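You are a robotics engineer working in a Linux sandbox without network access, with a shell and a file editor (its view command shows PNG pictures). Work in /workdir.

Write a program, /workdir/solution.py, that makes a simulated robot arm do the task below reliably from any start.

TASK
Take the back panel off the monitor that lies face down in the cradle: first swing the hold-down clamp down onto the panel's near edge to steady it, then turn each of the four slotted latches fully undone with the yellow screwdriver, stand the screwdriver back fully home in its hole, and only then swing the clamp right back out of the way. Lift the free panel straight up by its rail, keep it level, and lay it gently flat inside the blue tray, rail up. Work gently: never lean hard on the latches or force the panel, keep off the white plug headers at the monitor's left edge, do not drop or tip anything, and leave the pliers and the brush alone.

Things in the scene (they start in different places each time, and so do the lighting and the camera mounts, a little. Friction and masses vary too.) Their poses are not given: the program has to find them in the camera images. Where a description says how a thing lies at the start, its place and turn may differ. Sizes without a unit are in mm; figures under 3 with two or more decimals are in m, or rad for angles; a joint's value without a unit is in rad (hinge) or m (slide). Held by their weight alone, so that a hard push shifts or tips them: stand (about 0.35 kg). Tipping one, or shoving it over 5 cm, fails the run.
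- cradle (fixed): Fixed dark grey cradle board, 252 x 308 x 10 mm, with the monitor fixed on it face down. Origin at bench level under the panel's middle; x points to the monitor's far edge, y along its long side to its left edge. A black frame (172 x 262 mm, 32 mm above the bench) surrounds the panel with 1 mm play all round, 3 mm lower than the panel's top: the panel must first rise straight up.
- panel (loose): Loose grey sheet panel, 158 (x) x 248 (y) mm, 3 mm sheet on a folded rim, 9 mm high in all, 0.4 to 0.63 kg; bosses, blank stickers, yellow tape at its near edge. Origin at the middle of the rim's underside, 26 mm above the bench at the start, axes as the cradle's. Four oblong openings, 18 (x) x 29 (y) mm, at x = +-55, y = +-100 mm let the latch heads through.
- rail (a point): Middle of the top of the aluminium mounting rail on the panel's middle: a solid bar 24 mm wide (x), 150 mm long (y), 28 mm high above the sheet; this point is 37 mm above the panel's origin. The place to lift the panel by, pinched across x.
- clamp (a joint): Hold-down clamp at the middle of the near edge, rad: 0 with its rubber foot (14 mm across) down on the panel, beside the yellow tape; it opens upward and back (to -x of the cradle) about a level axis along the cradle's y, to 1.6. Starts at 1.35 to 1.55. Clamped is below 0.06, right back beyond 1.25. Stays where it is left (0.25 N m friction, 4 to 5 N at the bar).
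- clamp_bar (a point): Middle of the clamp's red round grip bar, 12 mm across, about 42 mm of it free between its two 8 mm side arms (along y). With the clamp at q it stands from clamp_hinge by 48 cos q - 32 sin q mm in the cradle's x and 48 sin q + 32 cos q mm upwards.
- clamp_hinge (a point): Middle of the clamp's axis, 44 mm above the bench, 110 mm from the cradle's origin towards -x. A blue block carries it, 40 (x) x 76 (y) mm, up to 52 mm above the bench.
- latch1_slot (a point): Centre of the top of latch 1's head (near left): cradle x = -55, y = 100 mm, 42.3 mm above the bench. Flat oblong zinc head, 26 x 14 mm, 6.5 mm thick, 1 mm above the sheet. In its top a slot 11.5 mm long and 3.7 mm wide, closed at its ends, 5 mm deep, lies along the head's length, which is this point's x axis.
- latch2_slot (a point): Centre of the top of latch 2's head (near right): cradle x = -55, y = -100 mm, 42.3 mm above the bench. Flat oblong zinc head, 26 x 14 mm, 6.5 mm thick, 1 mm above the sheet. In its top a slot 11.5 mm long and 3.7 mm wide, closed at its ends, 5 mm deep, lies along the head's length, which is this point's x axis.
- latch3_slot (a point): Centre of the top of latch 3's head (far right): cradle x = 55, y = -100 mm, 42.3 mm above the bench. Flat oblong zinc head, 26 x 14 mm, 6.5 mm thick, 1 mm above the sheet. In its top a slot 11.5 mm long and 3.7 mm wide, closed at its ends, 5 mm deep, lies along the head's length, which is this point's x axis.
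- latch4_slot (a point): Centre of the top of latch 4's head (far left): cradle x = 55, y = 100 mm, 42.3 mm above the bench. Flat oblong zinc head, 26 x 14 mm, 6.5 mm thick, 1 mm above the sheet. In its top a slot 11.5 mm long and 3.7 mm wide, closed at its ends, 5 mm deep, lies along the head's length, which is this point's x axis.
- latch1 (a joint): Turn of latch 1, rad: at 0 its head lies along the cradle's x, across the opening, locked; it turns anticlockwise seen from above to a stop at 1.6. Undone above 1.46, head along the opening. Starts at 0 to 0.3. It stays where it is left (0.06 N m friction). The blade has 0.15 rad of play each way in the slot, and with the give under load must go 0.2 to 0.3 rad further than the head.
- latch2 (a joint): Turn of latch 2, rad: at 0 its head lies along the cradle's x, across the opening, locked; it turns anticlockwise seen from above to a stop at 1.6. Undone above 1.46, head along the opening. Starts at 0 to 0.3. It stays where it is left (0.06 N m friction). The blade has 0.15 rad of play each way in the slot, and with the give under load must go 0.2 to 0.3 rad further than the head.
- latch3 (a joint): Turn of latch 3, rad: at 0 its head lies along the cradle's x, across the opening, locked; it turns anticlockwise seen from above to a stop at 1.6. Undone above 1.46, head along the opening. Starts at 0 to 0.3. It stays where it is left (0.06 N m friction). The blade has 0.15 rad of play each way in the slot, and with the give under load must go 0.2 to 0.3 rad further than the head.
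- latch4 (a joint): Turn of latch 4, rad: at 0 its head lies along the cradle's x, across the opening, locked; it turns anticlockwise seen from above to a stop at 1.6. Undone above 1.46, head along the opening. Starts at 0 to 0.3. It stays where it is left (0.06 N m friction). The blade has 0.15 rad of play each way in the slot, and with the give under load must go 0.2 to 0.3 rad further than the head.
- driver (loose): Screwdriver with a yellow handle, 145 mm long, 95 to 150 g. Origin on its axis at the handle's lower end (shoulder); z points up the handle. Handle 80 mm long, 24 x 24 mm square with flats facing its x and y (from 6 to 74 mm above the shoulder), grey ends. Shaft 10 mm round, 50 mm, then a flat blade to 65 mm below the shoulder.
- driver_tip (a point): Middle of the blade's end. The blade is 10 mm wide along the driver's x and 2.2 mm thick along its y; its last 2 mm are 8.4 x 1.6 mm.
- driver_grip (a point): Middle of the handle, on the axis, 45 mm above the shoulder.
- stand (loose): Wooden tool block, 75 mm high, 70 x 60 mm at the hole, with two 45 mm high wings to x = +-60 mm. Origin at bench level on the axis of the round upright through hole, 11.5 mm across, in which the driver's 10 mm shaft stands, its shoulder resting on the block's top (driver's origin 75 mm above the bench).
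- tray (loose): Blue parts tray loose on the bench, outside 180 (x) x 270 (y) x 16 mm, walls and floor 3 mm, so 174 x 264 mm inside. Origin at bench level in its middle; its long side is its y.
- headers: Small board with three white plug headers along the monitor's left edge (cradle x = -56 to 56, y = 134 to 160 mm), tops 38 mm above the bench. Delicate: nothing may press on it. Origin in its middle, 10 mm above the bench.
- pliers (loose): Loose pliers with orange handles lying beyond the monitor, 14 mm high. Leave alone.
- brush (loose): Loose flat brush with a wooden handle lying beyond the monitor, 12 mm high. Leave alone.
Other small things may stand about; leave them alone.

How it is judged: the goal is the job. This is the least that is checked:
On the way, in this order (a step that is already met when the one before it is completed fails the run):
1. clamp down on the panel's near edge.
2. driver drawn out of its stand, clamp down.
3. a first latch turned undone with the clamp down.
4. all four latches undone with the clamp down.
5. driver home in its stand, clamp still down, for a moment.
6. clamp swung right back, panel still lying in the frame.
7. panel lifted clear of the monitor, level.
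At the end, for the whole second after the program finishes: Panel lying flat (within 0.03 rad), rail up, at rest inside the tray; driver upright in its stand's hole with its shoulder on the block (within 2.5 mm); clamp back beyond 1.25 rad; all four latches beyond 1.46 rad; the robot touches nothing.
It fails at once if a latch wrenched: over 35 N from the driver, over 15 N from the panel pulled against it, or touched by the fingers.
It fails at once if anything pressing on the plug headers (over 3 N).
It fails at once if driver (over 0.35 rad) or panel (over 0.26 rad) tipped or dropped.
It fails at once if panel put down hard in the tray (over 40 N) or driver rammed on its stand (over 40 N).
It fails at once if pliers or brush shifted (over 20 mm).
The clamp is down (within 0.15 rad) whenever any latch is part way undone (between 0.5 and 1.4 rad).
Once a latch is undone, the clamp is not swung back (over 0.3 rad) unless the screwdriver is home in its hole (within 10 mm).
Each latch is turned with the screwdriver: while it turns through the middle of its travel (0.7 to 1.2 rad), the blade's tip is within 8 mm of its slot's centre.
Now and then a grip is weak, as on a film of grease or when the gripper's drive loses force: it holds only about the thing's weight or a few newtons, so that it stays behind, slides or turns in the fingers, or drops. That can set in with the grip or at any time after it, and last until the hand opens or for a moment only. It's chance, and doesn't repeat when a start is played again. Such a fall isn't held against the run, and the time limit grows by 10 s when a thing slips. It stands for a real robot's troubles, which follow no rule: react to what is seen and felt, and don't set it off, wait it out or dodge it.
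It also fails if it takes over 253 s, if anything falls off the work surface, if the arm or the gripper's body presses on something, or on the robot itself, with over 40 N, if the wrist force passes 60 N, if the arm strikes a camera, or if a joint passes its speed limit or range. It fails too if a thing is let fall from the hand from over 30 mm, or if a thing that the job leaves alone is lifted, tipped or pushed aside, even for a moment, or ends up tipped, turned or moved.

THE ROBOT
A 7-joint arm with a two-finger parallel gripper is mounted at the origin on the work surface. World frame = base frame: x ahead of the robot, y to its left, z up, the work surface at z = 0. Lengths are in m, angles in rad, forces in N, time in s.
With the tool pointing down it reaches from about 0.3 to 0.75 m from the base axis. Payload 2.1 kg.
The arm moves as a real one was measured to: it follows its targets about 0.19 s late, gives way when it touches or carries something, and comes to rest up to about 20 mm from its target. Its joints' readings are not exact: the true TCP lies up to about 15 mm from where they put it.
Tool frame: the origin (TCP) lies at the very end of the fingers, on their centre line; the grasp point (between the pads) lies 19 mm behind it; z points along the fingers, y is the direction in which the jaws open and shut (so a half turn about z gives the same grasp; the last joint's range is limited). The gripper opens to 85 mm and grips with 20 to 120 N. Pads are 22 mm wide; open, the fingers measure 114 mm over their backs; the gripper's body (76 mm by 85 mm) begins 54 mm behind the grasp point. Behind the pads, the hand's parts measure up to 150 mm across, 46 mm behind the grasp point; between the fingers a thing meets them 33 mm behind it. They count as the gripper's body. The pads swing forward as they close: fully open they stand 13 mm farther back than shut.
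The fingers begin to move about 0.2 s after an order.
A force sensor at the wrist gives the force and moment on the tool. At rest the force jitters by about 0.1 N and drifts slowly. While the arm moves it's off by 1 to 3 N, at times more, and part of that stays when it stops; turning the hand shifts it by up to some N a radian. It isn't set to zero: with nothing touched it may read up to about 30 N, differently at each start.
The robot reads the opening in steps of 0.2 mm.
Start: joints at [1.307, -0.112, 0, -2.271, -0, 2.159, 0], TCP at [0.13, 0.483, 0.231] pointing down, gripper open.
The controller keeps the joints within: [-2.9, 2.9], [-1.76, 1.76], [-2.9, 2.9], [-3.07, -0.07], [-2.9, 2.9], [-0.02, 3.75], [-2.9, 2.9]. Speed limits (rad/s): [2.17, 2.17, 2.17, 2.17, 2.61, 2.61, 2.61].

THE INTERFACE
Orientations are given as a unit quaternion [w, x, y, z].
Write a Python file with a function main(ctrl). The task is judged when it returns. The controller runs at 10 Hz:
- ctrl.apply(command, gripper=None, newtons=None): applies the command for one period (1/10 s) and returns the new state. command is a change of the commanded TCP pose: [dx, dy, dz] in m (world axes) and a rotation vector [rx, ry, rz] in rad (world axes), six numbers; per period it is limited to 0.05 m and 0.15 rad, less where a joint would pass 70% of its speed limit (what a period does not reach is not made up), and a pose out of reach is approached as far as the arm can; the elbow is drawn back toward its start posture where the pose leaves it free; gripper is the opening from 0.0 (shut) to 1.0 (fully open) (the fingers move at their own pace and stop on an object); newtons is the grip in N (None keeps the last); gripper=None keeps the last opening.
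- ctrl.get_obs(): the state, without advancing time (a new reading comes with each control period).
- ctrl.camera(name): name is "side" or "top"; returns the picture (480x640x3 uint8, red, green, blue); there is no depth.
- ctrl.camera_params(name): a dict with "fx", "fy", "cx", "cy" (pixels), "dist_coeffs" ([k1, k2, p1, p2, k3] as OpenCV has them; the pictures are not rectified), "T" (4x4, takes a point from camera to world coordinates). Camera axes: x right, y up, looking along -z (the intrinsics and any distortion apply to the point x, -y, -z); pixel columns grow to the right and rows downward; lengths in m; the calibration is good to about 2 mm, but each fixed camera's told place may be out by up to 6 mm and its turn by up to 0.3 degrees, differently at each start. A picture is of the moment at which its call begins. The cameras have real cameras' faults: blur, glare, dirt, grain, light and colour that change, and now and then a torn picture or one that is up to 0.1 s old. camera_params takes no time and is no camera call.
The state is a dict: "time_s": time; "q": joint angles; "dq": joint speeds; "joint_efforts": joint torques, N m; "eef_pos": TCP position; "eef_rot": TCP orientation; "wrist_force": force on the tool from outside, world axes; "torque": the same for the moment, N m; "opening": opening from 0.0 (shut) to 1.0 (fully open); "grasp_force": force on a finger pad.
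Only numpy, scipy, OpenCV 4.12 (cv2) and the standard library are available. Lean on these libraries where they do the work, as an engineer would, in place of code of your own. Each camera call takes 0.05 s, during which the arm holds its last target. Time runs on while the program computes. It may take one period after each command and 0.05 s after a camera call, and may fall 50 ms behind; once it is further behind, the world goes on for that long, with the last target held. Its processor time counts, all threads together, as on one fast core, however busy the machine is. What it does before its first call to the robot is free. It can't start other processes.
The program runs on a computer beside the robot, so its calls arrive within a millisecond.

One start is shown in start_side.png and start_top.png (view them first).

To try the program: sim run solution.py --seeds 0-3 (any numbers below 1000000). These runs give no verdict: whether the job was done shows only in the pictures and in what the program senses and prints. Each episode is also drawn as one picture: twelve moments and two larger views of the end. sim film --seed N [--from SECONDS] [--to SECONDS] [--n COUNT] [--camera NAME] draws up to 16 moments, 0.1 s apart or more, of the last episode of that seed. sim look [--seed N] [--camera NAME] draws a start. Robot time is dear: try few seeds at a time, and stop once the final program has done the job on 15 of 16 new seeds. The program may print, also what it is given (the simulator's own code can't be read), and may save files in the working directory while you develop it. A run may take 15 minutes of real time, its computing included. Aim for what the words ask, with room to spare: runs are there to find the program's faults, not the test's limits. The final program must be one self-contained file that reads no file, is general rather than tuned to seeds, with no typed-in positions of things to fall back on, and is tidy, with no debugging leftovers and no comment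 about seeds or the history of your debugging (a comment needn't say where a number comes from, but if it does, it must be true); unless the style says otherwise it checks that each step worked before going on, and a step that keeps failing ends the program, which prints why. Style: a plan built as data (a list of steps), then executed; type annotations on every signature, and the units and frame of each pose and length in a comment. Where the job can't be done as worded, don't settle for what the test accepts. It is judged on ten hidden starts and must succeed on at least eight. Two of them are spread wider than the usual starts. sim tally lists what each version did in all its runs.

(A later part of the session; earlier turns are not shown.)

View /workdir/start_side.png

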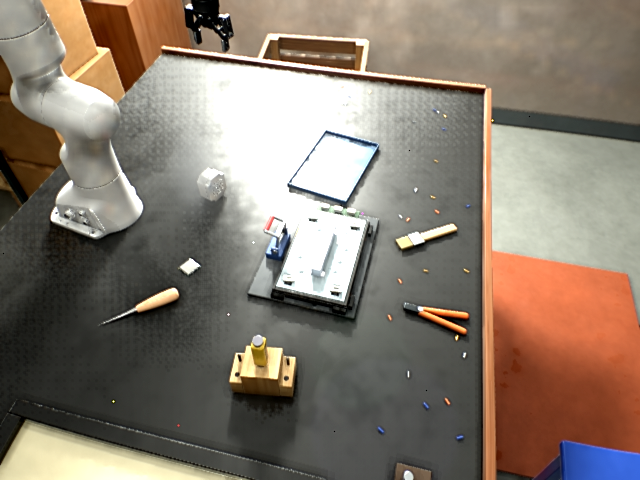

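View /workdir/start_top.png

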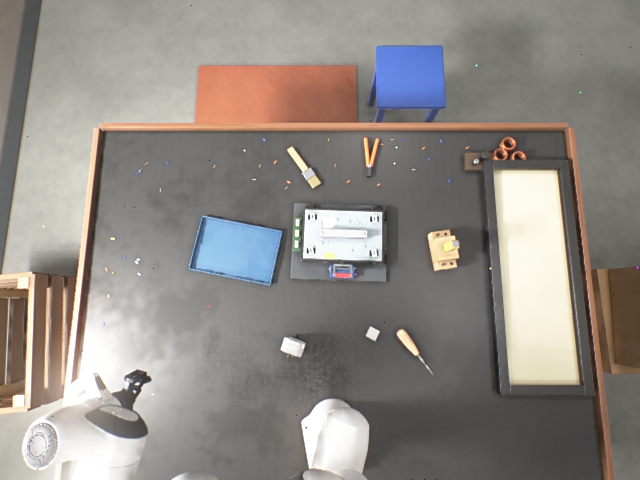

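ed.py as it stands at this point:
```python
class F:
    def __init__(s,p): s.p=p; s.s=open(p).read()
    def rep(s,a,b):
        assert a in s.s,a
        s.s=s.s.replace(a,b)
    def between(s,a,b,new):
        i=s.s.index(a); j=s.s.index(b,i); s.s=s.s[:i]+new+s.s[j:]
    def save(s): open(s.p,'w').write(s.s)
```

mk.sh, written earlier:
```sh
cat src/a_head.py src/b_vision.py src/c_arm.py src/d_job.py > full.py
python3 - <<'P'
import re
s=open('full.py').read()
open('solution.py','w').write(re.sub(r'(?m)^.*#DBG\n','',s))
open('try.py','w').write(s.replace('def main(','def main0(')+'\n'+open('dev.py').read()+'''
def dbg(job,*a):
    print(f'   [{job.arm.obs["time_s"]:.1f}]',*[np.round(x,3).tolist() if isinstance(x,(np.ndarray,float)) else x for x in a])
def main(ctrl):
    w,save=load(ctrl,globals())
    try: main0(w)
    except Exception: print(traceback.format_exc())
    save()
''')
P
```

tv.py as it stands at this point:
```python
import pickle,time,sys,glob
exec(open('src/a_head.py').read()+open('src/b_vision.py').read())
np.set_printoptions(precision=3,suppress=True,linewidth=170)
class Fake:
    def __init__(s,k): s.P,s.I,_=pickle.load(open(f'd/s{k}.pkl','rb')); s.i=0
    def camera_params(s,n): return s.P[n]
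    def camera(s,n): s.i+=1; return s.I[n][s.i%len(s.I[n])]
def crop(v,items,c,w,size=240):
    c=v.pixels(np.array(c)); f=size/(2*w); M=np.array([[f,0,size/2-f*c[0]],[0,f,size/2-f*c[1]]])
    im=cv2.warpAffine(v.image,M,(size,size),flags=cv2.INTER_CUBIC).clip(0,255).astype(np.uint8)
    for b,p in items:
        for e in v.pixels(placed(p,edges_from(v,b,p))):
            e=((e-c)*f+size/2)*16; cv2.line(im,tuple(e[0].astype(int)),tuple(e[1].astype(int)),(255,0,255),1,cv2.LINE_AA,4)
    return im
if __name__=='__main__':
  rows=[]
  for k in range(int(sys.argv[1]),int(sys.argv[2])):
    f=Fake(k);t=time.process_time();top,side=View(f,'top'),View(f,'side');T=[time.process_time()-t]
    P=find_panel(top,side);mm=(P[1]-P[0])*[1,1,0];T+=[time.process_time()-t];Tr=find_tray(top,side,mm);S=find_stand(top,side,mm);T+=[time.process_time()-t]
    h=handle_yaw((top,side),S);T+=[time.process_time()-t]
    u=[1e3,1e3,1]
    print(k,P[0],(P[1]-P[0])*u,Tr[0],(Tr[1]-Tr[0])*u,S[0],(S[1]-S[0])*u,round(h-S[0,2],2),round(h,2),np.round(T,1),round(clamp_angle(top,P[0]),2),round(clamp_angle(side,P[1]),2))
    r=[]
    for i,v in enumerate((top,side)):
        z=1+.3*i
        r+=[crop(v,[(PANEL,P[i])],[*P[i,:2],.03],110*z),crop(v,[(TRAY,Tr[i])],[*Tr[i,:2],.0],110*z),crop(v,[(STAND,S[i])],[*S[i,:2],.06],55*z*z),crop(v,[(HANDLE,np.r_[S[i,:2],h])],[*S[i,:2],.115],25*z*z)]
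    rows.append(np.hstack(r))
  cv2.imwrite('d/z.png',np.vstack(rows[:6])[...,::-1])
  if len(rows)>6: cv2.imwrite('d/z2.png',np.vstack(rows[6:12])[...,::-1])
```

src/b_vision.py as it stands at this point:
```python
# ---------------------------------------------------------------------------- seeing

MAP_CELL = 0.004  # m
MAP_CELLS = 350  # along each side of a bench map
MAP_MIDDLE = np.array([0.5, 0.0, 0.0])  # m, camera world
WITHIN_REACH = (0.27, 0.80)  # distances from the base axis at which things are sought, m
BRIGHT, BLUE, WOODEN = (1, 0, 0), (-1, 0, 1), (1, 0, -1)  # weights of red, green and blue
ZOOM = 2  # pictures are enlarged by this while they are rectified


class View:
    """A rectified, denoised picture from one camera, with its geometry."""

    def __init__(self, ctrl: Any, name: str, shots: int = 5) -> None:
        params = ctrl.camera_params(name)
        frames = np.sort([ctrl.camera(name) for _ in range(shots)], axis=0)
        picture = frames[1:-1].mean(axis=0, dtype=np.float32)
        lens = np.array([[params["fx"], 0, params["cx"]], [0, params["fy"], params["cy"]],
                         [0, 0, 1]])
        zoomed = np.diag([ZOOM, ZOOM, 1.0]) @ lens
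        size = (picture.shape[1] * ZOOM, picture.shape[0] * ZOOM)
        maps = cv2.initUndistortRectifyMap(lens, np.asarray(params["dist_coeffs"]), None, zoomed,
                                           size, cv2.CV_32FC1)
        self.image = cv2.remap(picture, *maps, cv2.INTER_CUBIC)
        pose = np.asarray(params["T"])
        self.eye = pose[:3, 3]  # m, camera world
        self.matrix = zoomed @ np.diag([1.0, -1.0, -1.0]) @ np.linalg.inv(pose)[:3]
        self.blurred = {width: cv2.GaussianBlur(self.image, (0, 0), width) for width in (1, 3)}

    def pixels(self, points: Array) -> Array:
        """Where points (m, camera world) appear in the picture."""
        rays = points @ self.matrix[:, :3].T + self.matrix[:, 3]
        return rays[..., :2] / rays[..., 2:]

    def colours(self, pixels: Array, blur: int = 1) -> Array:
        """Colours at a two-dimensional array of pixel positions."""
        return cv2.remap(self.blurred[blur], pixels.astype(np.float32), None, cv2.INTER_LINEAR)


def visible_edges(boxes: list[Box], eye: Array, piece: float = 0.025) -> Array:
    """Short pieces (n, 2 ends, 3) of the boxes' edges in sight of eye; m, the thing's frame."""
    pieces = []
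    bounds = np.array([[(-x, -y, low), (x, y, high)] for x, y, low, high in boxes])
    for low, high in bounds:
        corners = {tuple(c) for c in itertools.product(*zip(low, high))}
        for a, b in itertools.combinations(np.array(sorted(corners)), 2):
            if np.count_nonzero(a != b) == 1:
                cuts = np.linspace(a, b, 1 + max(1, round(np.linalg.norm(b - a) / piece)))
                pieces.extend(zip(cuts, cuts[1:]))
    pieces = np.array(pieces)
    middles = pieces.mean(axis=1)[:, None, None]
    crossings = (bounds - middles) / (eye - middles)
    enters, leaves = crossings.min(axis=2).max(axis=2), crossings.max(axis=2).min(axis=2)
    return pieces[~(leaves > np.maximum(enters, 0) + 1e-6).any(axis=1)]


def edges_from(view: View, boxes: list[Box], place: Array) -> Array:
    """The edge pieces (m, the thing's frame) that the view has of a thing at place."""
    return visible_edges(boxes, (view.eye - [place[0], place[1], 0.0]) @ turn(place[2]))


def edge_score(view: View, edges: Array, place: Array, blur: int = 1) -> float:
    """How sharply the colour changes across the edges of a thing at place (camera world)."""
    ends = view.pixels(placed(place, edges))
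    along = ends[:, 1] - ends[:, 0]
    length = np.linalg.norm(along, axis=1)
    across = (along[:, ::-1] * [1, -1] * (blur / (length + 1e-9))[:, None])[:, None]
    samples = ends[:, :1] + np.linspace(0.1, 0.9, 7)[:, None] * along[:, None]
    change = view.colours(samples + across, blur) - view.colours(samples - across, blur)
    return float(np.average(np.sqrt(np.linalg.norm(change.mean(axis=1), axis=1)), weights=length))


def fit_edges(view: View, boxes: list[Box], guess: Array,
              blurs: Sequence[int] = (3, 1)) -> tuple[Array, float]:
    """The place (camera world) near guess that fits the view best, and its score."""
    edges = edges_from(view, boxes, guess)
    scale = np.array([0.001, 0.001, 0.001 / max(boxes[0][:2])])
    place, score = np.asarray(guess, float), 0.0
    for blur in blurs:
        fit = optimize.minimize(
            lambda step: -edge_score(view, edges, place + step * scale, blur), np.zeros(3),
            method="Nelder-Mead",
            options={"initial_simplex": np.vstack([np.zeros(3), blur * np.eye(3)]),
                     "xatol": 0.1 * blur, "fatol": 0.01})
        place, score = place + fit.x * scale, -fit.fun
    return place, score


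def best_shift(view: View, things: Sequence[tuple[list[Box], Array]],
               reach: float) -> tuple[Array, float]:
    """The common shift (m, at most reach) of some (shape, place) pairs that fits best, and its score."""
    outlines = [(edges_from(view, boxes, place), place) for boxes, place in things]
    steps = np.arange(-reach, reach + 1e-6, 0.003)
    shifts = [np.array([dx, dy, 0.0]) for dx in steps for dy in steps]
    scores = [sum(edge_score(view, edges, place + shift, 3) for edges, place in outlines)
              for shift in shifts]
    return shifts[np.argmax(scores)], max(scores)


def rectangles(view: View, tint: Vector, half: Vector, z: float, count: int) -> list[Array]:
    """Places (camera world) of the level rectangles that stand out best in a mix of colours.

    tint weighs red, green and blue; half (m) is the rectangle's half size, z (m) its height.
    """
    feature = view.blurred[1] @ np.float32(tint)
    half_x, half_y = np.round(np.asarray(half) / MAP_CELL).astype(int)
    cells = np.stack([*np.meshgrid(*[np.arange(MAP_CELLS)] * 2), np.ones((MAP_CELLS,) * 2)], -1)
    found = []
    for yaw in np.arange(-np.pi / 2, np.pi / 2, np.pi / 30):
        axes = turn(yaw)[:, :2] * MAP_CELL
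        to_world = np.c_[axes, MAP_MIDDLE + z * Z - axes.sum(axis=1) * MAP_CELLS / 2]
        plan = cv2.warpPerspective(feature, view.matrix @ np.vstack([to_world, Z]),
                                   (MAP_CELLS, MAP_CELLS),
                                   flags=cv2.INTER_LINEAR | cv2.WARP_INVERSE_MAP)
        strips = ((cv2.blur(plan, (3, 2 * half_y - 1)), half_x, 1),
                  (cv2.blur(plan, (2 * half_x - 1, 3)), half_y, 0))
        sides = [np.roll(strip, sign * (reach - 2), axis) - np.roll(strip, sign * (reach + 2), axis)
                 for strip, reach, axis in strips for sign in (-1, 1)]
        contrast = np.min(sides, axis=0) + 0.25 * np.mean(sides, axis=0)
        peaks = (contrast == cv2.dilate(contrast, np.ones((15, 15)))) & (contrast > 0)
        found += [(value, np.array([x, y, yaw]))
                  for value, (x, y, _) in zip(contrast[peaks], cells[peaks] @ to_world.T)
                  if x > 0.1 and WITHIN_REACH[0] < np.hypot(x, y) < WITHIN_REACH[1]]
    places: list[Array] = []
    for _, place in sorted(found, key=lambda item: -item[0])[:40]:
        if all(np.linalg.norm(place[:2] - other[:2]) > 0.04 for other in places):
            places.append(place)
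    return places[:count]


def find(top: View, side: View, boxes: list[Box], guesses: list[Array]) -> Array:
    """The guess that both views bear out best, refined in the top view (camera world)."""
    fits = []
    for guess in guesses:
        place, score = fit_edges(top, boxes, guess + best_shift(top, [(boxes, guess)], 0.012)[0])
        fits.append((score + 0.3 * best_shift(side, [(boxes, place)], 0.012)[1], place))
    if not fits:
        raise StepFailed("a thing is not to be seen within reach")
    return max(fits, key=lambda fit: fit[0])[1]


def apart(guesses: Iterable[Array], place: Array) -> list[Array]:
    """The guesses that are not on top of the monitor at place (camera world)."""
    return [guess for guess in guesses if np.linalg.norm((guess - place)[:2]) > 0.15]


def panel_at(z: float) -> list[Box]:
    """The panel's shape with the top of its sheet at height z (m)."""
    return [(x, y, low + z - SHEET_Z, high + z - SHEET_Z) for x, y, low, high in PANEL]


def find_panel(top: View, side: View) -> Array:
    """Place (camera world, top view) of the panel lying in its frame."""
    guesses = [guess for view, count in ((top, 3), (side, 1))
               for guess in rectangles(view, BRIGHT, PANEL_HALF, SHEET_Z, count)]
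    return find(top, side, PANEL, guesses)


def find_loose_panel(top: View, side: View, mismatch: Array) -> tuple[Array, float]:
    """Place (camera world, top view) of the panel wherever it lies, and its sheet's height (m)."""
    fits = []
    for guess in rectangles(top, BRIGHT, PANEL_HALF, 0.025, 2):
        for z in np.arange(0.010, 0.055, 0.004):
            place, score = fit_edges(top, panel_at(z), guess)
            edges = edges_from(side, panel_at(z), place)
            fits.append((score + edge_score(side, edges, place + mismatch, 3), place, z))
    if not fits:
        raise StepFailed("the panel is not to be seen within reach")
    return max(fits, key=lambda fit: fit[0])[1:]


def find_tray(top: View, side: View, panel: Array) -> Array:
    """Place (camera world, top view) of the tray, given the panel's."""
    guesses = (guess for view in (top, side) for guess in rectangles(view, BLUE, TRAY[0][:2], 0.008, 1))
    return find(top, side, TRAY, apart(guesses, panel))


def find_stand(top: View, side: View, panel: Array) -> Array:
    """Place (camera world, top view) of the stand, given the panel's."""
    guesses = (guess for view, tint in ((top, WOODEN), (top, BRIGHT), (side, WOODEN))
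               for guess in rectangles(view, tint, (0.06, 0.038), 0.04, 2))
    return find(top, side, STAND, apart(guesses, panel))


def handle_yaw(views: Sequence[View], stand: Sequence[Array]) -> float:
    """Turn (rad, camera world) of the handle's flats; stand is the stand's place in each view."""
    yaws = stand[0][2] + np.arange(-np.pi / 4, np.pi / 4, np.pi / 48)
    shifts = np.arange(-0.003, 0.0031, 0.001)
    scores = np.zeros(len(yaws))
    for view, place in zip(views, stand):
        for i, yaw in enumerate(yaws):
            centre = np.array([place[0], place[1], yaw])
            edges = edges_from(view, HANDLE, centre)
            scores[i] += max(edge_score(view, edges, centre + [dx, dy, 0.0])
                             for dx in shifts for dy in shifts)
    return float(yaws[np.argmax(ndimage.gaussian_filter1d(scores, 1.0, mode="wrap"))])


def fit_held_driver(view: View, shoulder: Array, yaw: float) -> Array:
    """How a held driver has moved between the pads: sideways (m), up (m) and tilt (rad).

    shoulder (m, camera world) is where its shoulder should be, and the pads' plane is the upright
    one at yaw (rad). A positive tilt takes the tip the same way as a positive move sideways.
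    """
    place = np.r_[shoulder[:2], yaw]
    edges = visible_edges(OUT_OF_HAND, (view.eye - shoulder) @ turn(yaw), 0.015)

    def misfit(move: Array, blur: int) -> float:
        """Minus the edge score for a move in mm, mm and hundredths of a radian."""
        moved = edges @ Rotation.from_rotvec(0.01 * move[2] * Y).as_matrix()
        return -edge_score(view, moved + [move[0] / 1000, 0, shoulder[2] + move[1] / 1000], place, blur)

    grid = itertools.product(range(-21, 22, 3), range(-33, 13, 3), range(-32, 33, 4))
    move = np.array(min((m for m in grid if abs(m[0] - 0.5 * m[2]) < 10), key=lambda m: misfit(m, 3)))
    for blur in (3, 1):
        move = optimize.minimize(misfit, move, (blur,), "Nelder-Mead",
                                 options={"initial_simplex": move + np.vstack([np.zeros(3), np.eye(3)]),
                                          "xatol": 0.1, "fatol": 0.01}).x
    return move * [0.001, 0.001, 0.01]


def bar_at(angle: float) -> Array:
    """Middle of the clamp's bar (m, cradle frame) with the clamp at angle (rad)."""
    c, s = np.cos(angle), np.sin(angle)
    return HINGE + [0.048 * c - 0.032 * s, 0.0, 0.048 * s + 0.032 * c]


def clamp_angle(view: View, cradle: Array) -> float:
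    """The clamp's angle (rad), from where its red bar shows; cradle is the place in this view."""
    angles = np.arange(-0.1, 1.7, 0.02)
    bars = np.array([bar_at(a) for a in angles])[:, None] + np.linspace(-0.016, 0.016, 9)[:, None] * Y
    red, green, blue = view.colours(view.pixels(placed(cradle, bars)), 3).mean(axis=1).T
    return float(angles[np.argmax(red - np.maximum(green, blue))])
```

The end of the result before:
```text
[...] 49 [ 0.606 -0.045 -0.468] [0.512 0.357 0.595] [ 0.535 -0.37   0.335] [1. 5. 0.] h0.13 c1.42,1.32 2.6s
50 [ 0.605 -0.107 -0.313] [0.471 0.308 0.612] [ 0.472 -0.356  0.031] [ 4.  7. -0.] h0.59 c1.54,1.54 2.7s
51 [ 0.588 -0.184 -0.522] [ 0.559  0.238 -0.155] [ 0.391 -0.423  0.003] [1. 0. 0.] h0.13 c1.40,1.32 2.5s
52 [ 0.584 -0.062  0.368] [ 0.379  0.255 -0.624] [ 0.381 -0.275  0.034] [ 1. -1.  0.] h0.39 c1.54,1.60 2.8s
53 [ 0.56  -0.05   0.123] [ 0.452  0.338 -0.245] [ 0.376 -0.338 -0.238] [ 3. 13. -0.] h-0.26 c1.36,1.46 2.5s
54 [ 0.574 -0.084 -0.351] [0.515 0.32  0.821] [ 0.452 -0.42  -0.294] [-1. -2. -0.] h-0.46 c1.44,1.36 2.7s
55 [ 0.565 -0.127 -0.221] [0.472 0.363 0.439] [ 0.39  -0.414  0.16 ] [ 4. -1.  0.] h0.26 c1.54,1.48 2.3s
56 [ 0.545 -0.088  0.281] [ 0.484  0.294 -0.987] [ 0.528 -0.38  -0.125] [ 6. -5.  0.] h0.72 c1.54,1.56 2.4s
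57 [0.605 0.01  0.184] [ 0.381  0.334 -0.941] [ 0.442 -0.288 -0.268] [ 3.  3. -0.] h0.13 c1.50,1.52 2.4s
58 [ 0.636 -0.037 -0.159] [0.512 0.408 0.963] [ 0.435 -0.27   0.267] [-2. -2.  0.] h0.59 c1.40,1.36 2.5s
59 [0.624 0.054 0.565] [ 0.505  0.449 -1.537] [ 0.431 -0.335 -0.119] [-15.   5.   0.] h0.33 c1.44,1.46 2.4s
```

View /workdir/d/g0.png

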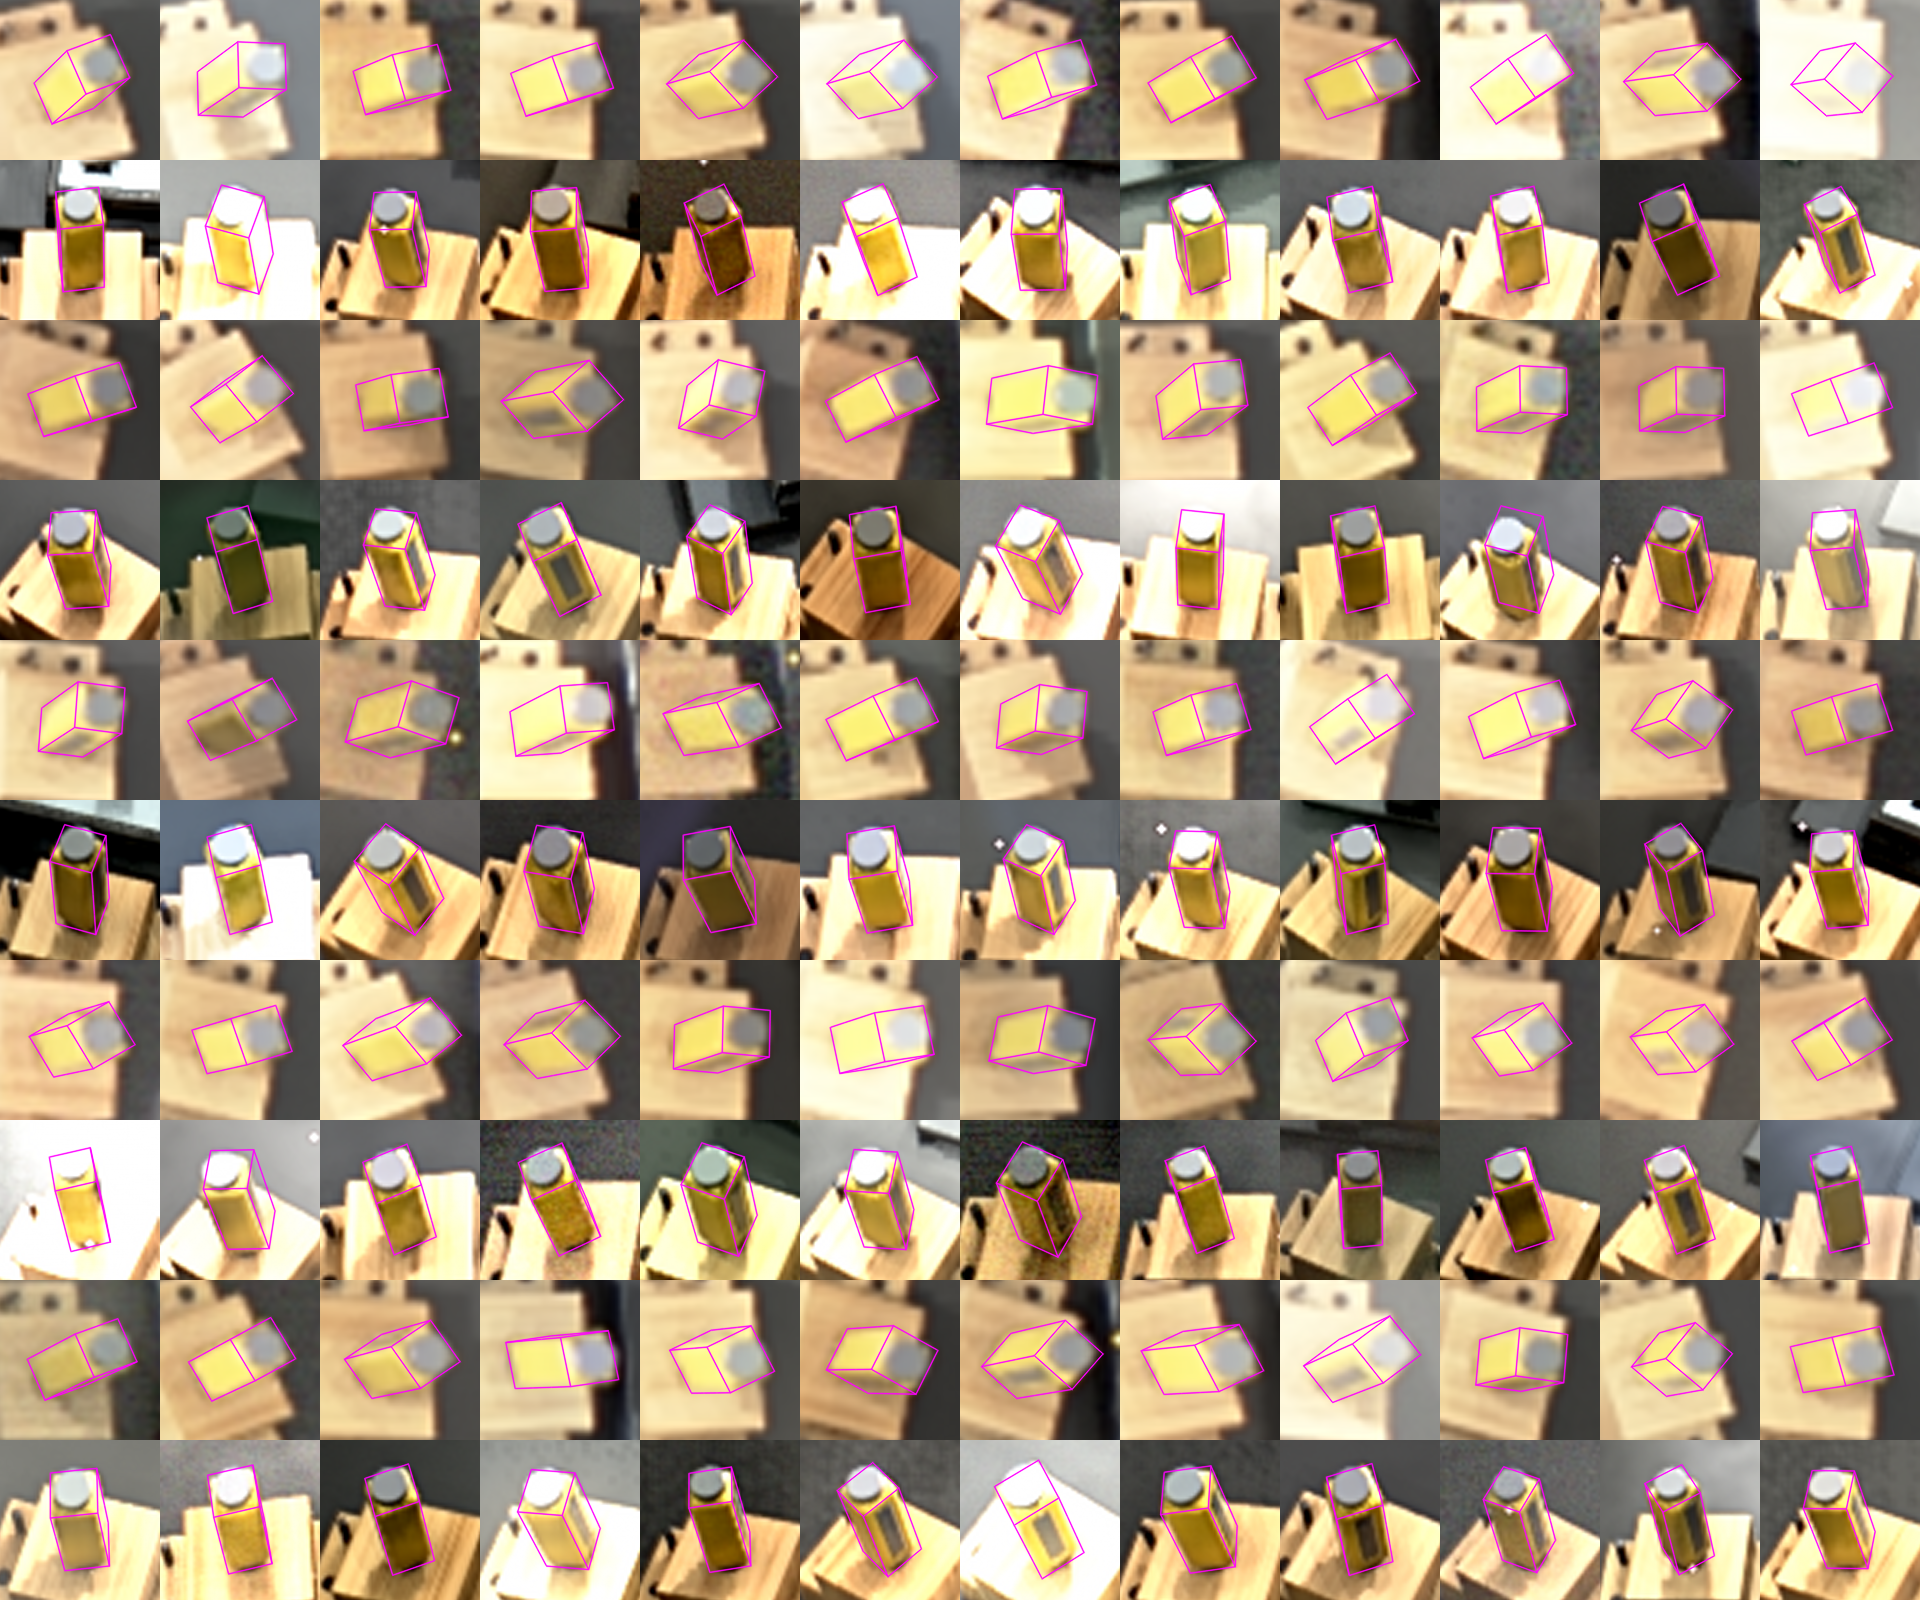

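```bash
cd /workdir; python3 - <<'E'
from ed import F
f=F('src/b_vision.py')
f.rep('''        raise StepFailed("a thing is not to be seen within reach")
    return max(fits, key=lambda fit: fit[0])[1]
''','''        raise StepFailed("a thing is not to be seen within reach")
    place = max(fits, key=lambda fit: fit[0])[1]
    # Close parallel edges can hold a fit a pixel off, so it is polished from several starts.
    polished = [fit_edges(top, boxes, place + 0.003 * way, (1,)) for way in (0 * X, X, -X, Y, -Y)]
    return max(polished, key=lambda fit: fit[1])[0]
''')
f.save()
E
sh mk.sh; (sim run try.py --seeds 0-2; sim run try.py --seeds 11-11) | grep -v "feel \[\| in \["
```

```text
seed 0: ran (169.27 s, 2.42 s of it while the program computed)
  peaks (forces smoothed over 0.04 s; joint_speed as a share of its limit): {'wrist_N': 15.33, 'joint_speed': 0.52}
  printed:
       [0.0] [0.631, -0.055, 0.163] [0.611, -0.274, 0.226] [0.484, 0.302, 0.449] 0.357
       [21.9] cradle [-3.636, -0.181, 0.0] -0.768
       [30.9] clamp True [-80.436, -2.281, 65.124] [-12.378, -8.914, 0.936]
       [40.9] askew 0.051
       [43.0] askew 0.021
       [43.0] grip 23.29 93.996 [0.061, 0.228, -0.069] [0.097, 0.943, 0.049]
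       [43.9] proof [-0.227, 0.106, -0.225]
       [47.1] lifted 23.29 [-0.281, 0.382, -1.384]
       [65.0] tool [-1.881, 0.457, 99.936] width 31.871
       [68.8] land 1 [1.698, -3.548, -0.033] [0.0, -0.0, 0.0]
       [70.5] seated 2 [-0.434, -0.243, -5.154] 5.121 [-0.458, 0.038, 4.468]
       [74.2] turned 1.891 [-0.331, 0.992, -5.147] 5.113
       [75.8] load 0.097
       [81.2] land 4 [1.349, -4.048, 0.079] [-0.365, -0.105, 0.0]
       [83.3] seated 0 [-2.075, 0.442, -4.983] 5.061 [0.074, -1.577, 3.045]
       [87.5] turned 1.878 [-0.695, 0.11, -5.208] 5.286
       [89.0] load 0.085
       [94.3] land 3 [0.987, -3.17, 0.17] [-0.437, 0.286, 0.0]
       [97.0] seated 1 [-2.122, 0.195, -4.986] 5.156 [1.027, 0.068, 3.066]
       [101.0] turned 1.87 [-0.13, 0.418, -5.159] 5.329
       [102.5] load 0.09
       [108.0] land 2 [-0.297, -3.407, 0.018] [-1.605, 0.22, 0.0]
       [111.0] seated 11 [-2.182, 0.074, -5.063] 5.081 [1.654, -0.469, 2.415]
       [115.0] turned 1.878 [-0.017, -1.206, -5.245] 5.263
       [116.7] load 0.095
       [126.5] stow [0.567, -0.141, 0.037] [-0.307, -0.0, 1.936]
       [134.9] grip 11.179 22.421 [-1.331, 0.371, -0.316] [-61.885, -0.209, 63.894]
       [139.3] clamp False [-141.543, -0.212, 88.905] [6.282, -0.345, 4.531]
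       [141.1] clamp seen 1.52
       [146.8] grip 21.66 110.272 [-1.923, 0.555, 1.803] [0.555, 0.103, 0.491]
       [150.4] lifted 21.66 [-0.252, -0.367, -4.534] [0.006, 0.061, -0.002]
       [162.0] down [0.121, -0.054, 0.714] [0.662, 0.428, 4.6] [-0.223, 0.056, -0.003]
       [166.7] panel [0.485, 0.305, 0.451] 0.01 [1.545, 2.432, 2.041] [-146.071, 360.267, 288.774]
    Done: the panel lies in the tray.
    log 7
seed 1: ran (171.04 s, 3.19 s of it while the program computed)
  peaks (forces smoothed over 0.04 s; joint_speed as a share of its limit): {'wrist_N': 17.23, 'joint_speed': 0.52}
  printed:
       [0.0] [0.619, 0.047, 0.066] [0.562, -0.345, 0.173] [0.572, 0.412, -0.828] -0.089
       [22.1] cradle [4.451, -8.635, 0.0] -0.84
       [34.5] clamp True [-80.367, -0.161, 64.508] [-16.068, -1.758, 0.62]
       [44.5] askew 0.001
       [44.5] grip 22.825 97.644 [0.157, -0.239, -0.81] [0.012, 0.072, -0.262]
       [45.4] proof [-0.142, 0.147, -0.241]
       [48.6] lifted 22.825 [0.054, -0.262, -1.44]
       [67.8] tool [-0.788, 0.866, 99.519] width 32.648
       [71.5] land 1 [1.709, -3.363, -0.003] [-0.0, 0.0, 0.0]
       [73.8] seated 2 [-1.608, -0.293, -5.075] 5.072 [0.301, -1.315, 3.643]
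       [77.5] turned 1.891 [-0.534, -0.303, -5.173] 5.17
       [79.2] load 0.058
       [84.5] land 4 [0.883, -3.606, 0.163] [-1.343, 0.044, 0.0]
       [86.7] seated 2 [-1.752, -0.266, -4.894] 5.058 [-0.173, -1.202, 2.477]
       [90.5] turned 1.891 [-0.92, -1.027, -5.166] 5.33
       [92.0] load 0.066
       [97.5] land 3 [0.589, -3.087, 0.137] [-1.092, -0.132, 0.0]
       [100.0] seated 1 [-2.058, 0.235, -5.027] 5.163 [0.582, 0.226, 4.297]
       [104.0] turned 1.87 [-0.788, -0.381, -5.152] 5.289
       [105.7] load 0.065
       [110.3] land 2 [-1.507, -2.814, 0.092] [-1.716, -0.073, 0.0]
       [112.8] seated 6 [-0.916, -0.06, -5.012] 5.104 [0.32, -0.002, 2.689]
       [116.8] turned 1.878 [-0.217, -0.317, -5.197] 5.289
       [118.3] load 0.071
       [128.9] stow [0.092, -0.318, 0.369] [-0.99, 0.226, 3.766]
       [137.8] grip 10.946 23.136 [-0.994, -0.069, 0.377] [-61.908, -0.434, 63.38]
       [142.2] clamp False [-141.795, -0.326, 88.364] [7.601, -1.722, 2.236]
       [143.9] clamp seen 1.62
       [149.6] grip 21.66 110.705 [-1.987, 0.607, 1.626] [0.614, 0.575, 0.581]
       [153.2] lifted 21.66 [0.019, 0.302, -5.486] [0.005, 0.003, 0.003]
       [163.5] down [-0.06, 0.038, 0.756] [-1.315, -0.805, 7.22] [-0.452, 0.637, -0.003]
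       [168.3] panel [0.573, 0.412, -0.821] 0.01 [0.934, 0.927, 7.294] [-46.352, 365.749, -886.509]
    Done: the panel lies in the tray.
    log 6
seed 2: ran (199.39 s, 4.24 s of it while the program computed)
  peaks (forces smoothed over 0.04 s; joint_speed as a share of its limit): {'wrist_N': 16.59, 'joint_speed': 0.49}
  printed:
       [0.0] [0.576, -0.035, -0.253] [0.476, -0.302, 0.046] [0.406, 0.398, -0.12] 0.177
       [22.2] cradle [-7.244, 0.044, 0.0] -0.913
       [31.6] clamp True [-79.455, 0.528, 65.07] [-14.505, 6.839, 1.122]
       [41.3] askew 0.126
       [43.5] askew 0.221
       [45.9] askew 0.061
       [48.0] askew 0.031
    49 s, draw the driver: the pads do not come square on the handle
       [68.1] askew 0.061
       [70.2] askew 0.093
       [72.4] askew 0.031
       [74.5] askew 0.021
       [74.5] grip 23.29 96.065 [0.023, -0.143, -0.523] [0.614, 1.507, 0.631]
       [75.4] proof [-0.199, 0.092, -0.208]
       [78.7] lifted 23.29 [0.0, -0.191, -1.143]
       [97.1] tool [-0.567, -0.359, 100.534] width 32.347
       [100.8] land 1 [1.729, -3.316, 0.06] [-0.0, -0.0, 0.0]
       [103.5] seated 6 [-0.769, -0.392, -5.03] 5.09 [0.739, -0.028, 2.595]
       [107.5] turned 1.878 [-0.708, -0.65, -5.064] 5.124
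       [109.1] load 0.067
       [114.4] land 4 [0.899, -2.805, 0.071] [-0.647, -0.159, 0.0]
       [116.9] seated 2 [-0.806, 0.396, -4.997] 5.069 [0.706, -0.868, 2.949]
       [120.7] turned 1.891 [-0.499, -0.825, -5.183] 5.254
       [122.3] load 0.051
       [127.7] land 3 [1.687, -3.027, 0.055] [-0.071, 0.185, 0.0]
       [130.4] seated 5 [0.913, 0.08, -4.959] 5.014 [-0.229, 0.25, 2.109]
       [134.3] turned 1.878 [-0.011, 0.234, -5.174] 5.229
       [135.9] load 0.053
       [140.7] land 2 [1.093, -4.088, 0.112] [0.594, -0.413, 0.0]
       [143.4] seated 8 [-1.04, -0.5, -4.288] 4.4 [1.589, 0.029, 0.163]
       [147.7] turned 1.894 [-0.53, -0.951, -4.978] 5.09
       [149.3] load 0.053
       [159.3] stow [0.186, -0.345, -0.629] [-1.12, 0.078, 4.025]
       [166.8] grip 10.946 23.997 [0.073, 0.449, -0.01] [-61.217, -0.387, 63.239]
       [171.2] clamp False [-141.17, -0.287, 88.213] [6.675, -4.075, 2.048]
       [172.9] clamp seen 1.6
       [178.7] grip 21.66 109.919 [1.32, 0.822, 0.096] [0.637, 0.282, 0.243]
       [182.3] lifted 21.66 [0.071, 0.024, -5.016] [-0.005, 0.031, -0.006]
       [192.5] down [-0.075, -0.002, 0.357] [0.158, 0.053, 5.095] [-0.073, 0.082, 0.011]
       [196.8] panel [0.405, 0.399, -0.121] 0.01 [-0.524, 1.061, -1.237] [-171.0, 433.514, 131.665]
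    Done: the panel lies in the tray.
    log 8
seed 0 drawn, picture: /workdir/pics/film_73_0.png
seed 1 drawn, picture: /workdir/pics/film_73_1.png
seed 2 drawn, picture: /workdir/pics/film_73_2.png
3 run
seed 11: ran (233.04 s, 4.09 s of it while the program computed)
  peaks (forces smoothed over 0.04 s; joint_speed as a share of its limit): {'wrist_N': 15.85, 'joint_speed': 0.49}
  printed:
       [0.0] [0.576, -0.114, -0.454] [0.376, -0.267, -0.093] [0.407, 0.264, -0.875] -0.748
       [21.0] cradle [7.267, 0.491, 0.0] -0.896
       [30.3] clamp True [-80.157, 1.23, 66.444] [-9.903, 11.686, 3.1]
       [40.5] askew 0.041
       [42.6] askew 0.021
       [42.6] grip 23.29 96.152 [-0.291, -0.025, -1.628] [0.774, -0.821, 0.382]
       [43.5] proof [-0.154, 0.047, -0.276]
       [46.8] lifted 23.29 [-0.464, -0.239, -1.649]
       [64.7] tool [-2.657, 0.123, 100.14] width 32.095
       [68.3] land 1 [1.757, -3.225, -0.019] [-0.0, -0.0, 0.0]
       [70.9] seated 5 [-0.23, -0.693, -4.97] 4.951 [-0.111, -0.082, 1.881]
       [74.8] turned 1.878 [0.104, 0.103, -5.183] 5.164
       [76.4] load 0.08
       [81.8] land 4 [1.816, -3.26, 0.117] [-0.204, -0.459, 0.0]
       [84.1] seated 2 [-1.564, -0.836, -4.957] 5.073 [-0.111, -0.704, 2.814]
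       [87.9] turned 1.891 [-0.124, -1.766, -5.151] 5.268
       [89.5] load 0.108
       [94.9] land 3 [0.986, -3.87, 0.037] [-0.672, -0.643, 0.0]
       [97.3] seated 1 [-3.069, -0.222, -4.942] 4.979 [1.12, -1.519, 1.523]
       [101.3] turned 1.87 [-0.948, -1.566, -5.159] 5.196
       [102.9] load 0.09
       [107.9] land 2 [-1.265, -3.387, -0.003] [-2.273, -0.112, 0.0]
       [110.8] seated 11 [-3.079, -0.387, -5.049] 5.047 [1.47, -0.283, 1.691]
       [114.9] turned 1.878 [-0.713, -1.189, -5.11] 5.107
       [116.5] load 0.091
       [127.3] stow [0.01, 0.014, -0.335] [-1.7, 1.394, 5.507]
       [135.9] grip 11.179 22.262 [0.506, 0.498, -0.621] [-62.064, -0.287, 63.581]
       [140.3] clamp False [-141.914, 0.064, 88.388] [5.431, -3.226, 3.259]
       [142.0] clamp seen 1.6
       [147.7] grip 21.66 109.964 [-2.794, 1.201, 2.147] [0.492, -0.003, 0.451]
       [151.3] lifted 21.66 [-0.102, 0.375, -4.143] [0.011, 0.039, 0.005]
       [161.1] down [0.047, -0.003, 0.369] [-0.114, -0.486, 5.6] [-0.133, 0.411, 0.057]
       [165.7] panel [0.568, -0.117, -0.464] 0.03 [161.58, -380.632, 411.705] [-7.773, -3.02, -10.014]
    166 s, lay the panel in the tray: the panel does not lie inside the tray
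       [168.1] panel [0.406, 0.262, -0.878] 0.01 [-0.833, -1.225, -2.459] [-170.185, 376.388, -424.178]
    181 s, pick the panel up again: poor grip (23.5 mm, 18 N)
       [186.0] panel [0.568, -0.117, -0.464] 0.03 [161.656, -380.54, 411.496] [-7.696, -2.927, -10.223]
    195 s, pick the panel up again: nothing was felt where something should be
       [201.1] panel [0.407, 0.263, -0.855] 0.014 [0.361, -0.857, 20.868] [-168.991, 376.756, -400.851]
       [215.1] grip 21.66 109.301 [0.18, -0.108, -2.971] [0.517, 0.207, -0.088]
       [219.1] lifted 21.66 [0.223, -0.032, -4.284] [-0.011, 0.026, -0.012]
       [226.0] down [0.418, 0.019, -0.28] [-0.987, -0.784, 4.481] [-0.105, 0.318, 0.017]
       [230.6] panel [0.406, 0.263, -0.868] 0.01 [-0.242, -0.856, 6.953] [-169.594, 376.756, -414.766]
    Done: the panel lies in the tray.
    log 9
seed 11 drawn, picture: /workdir/pics/film_74_11.png
1 run
```

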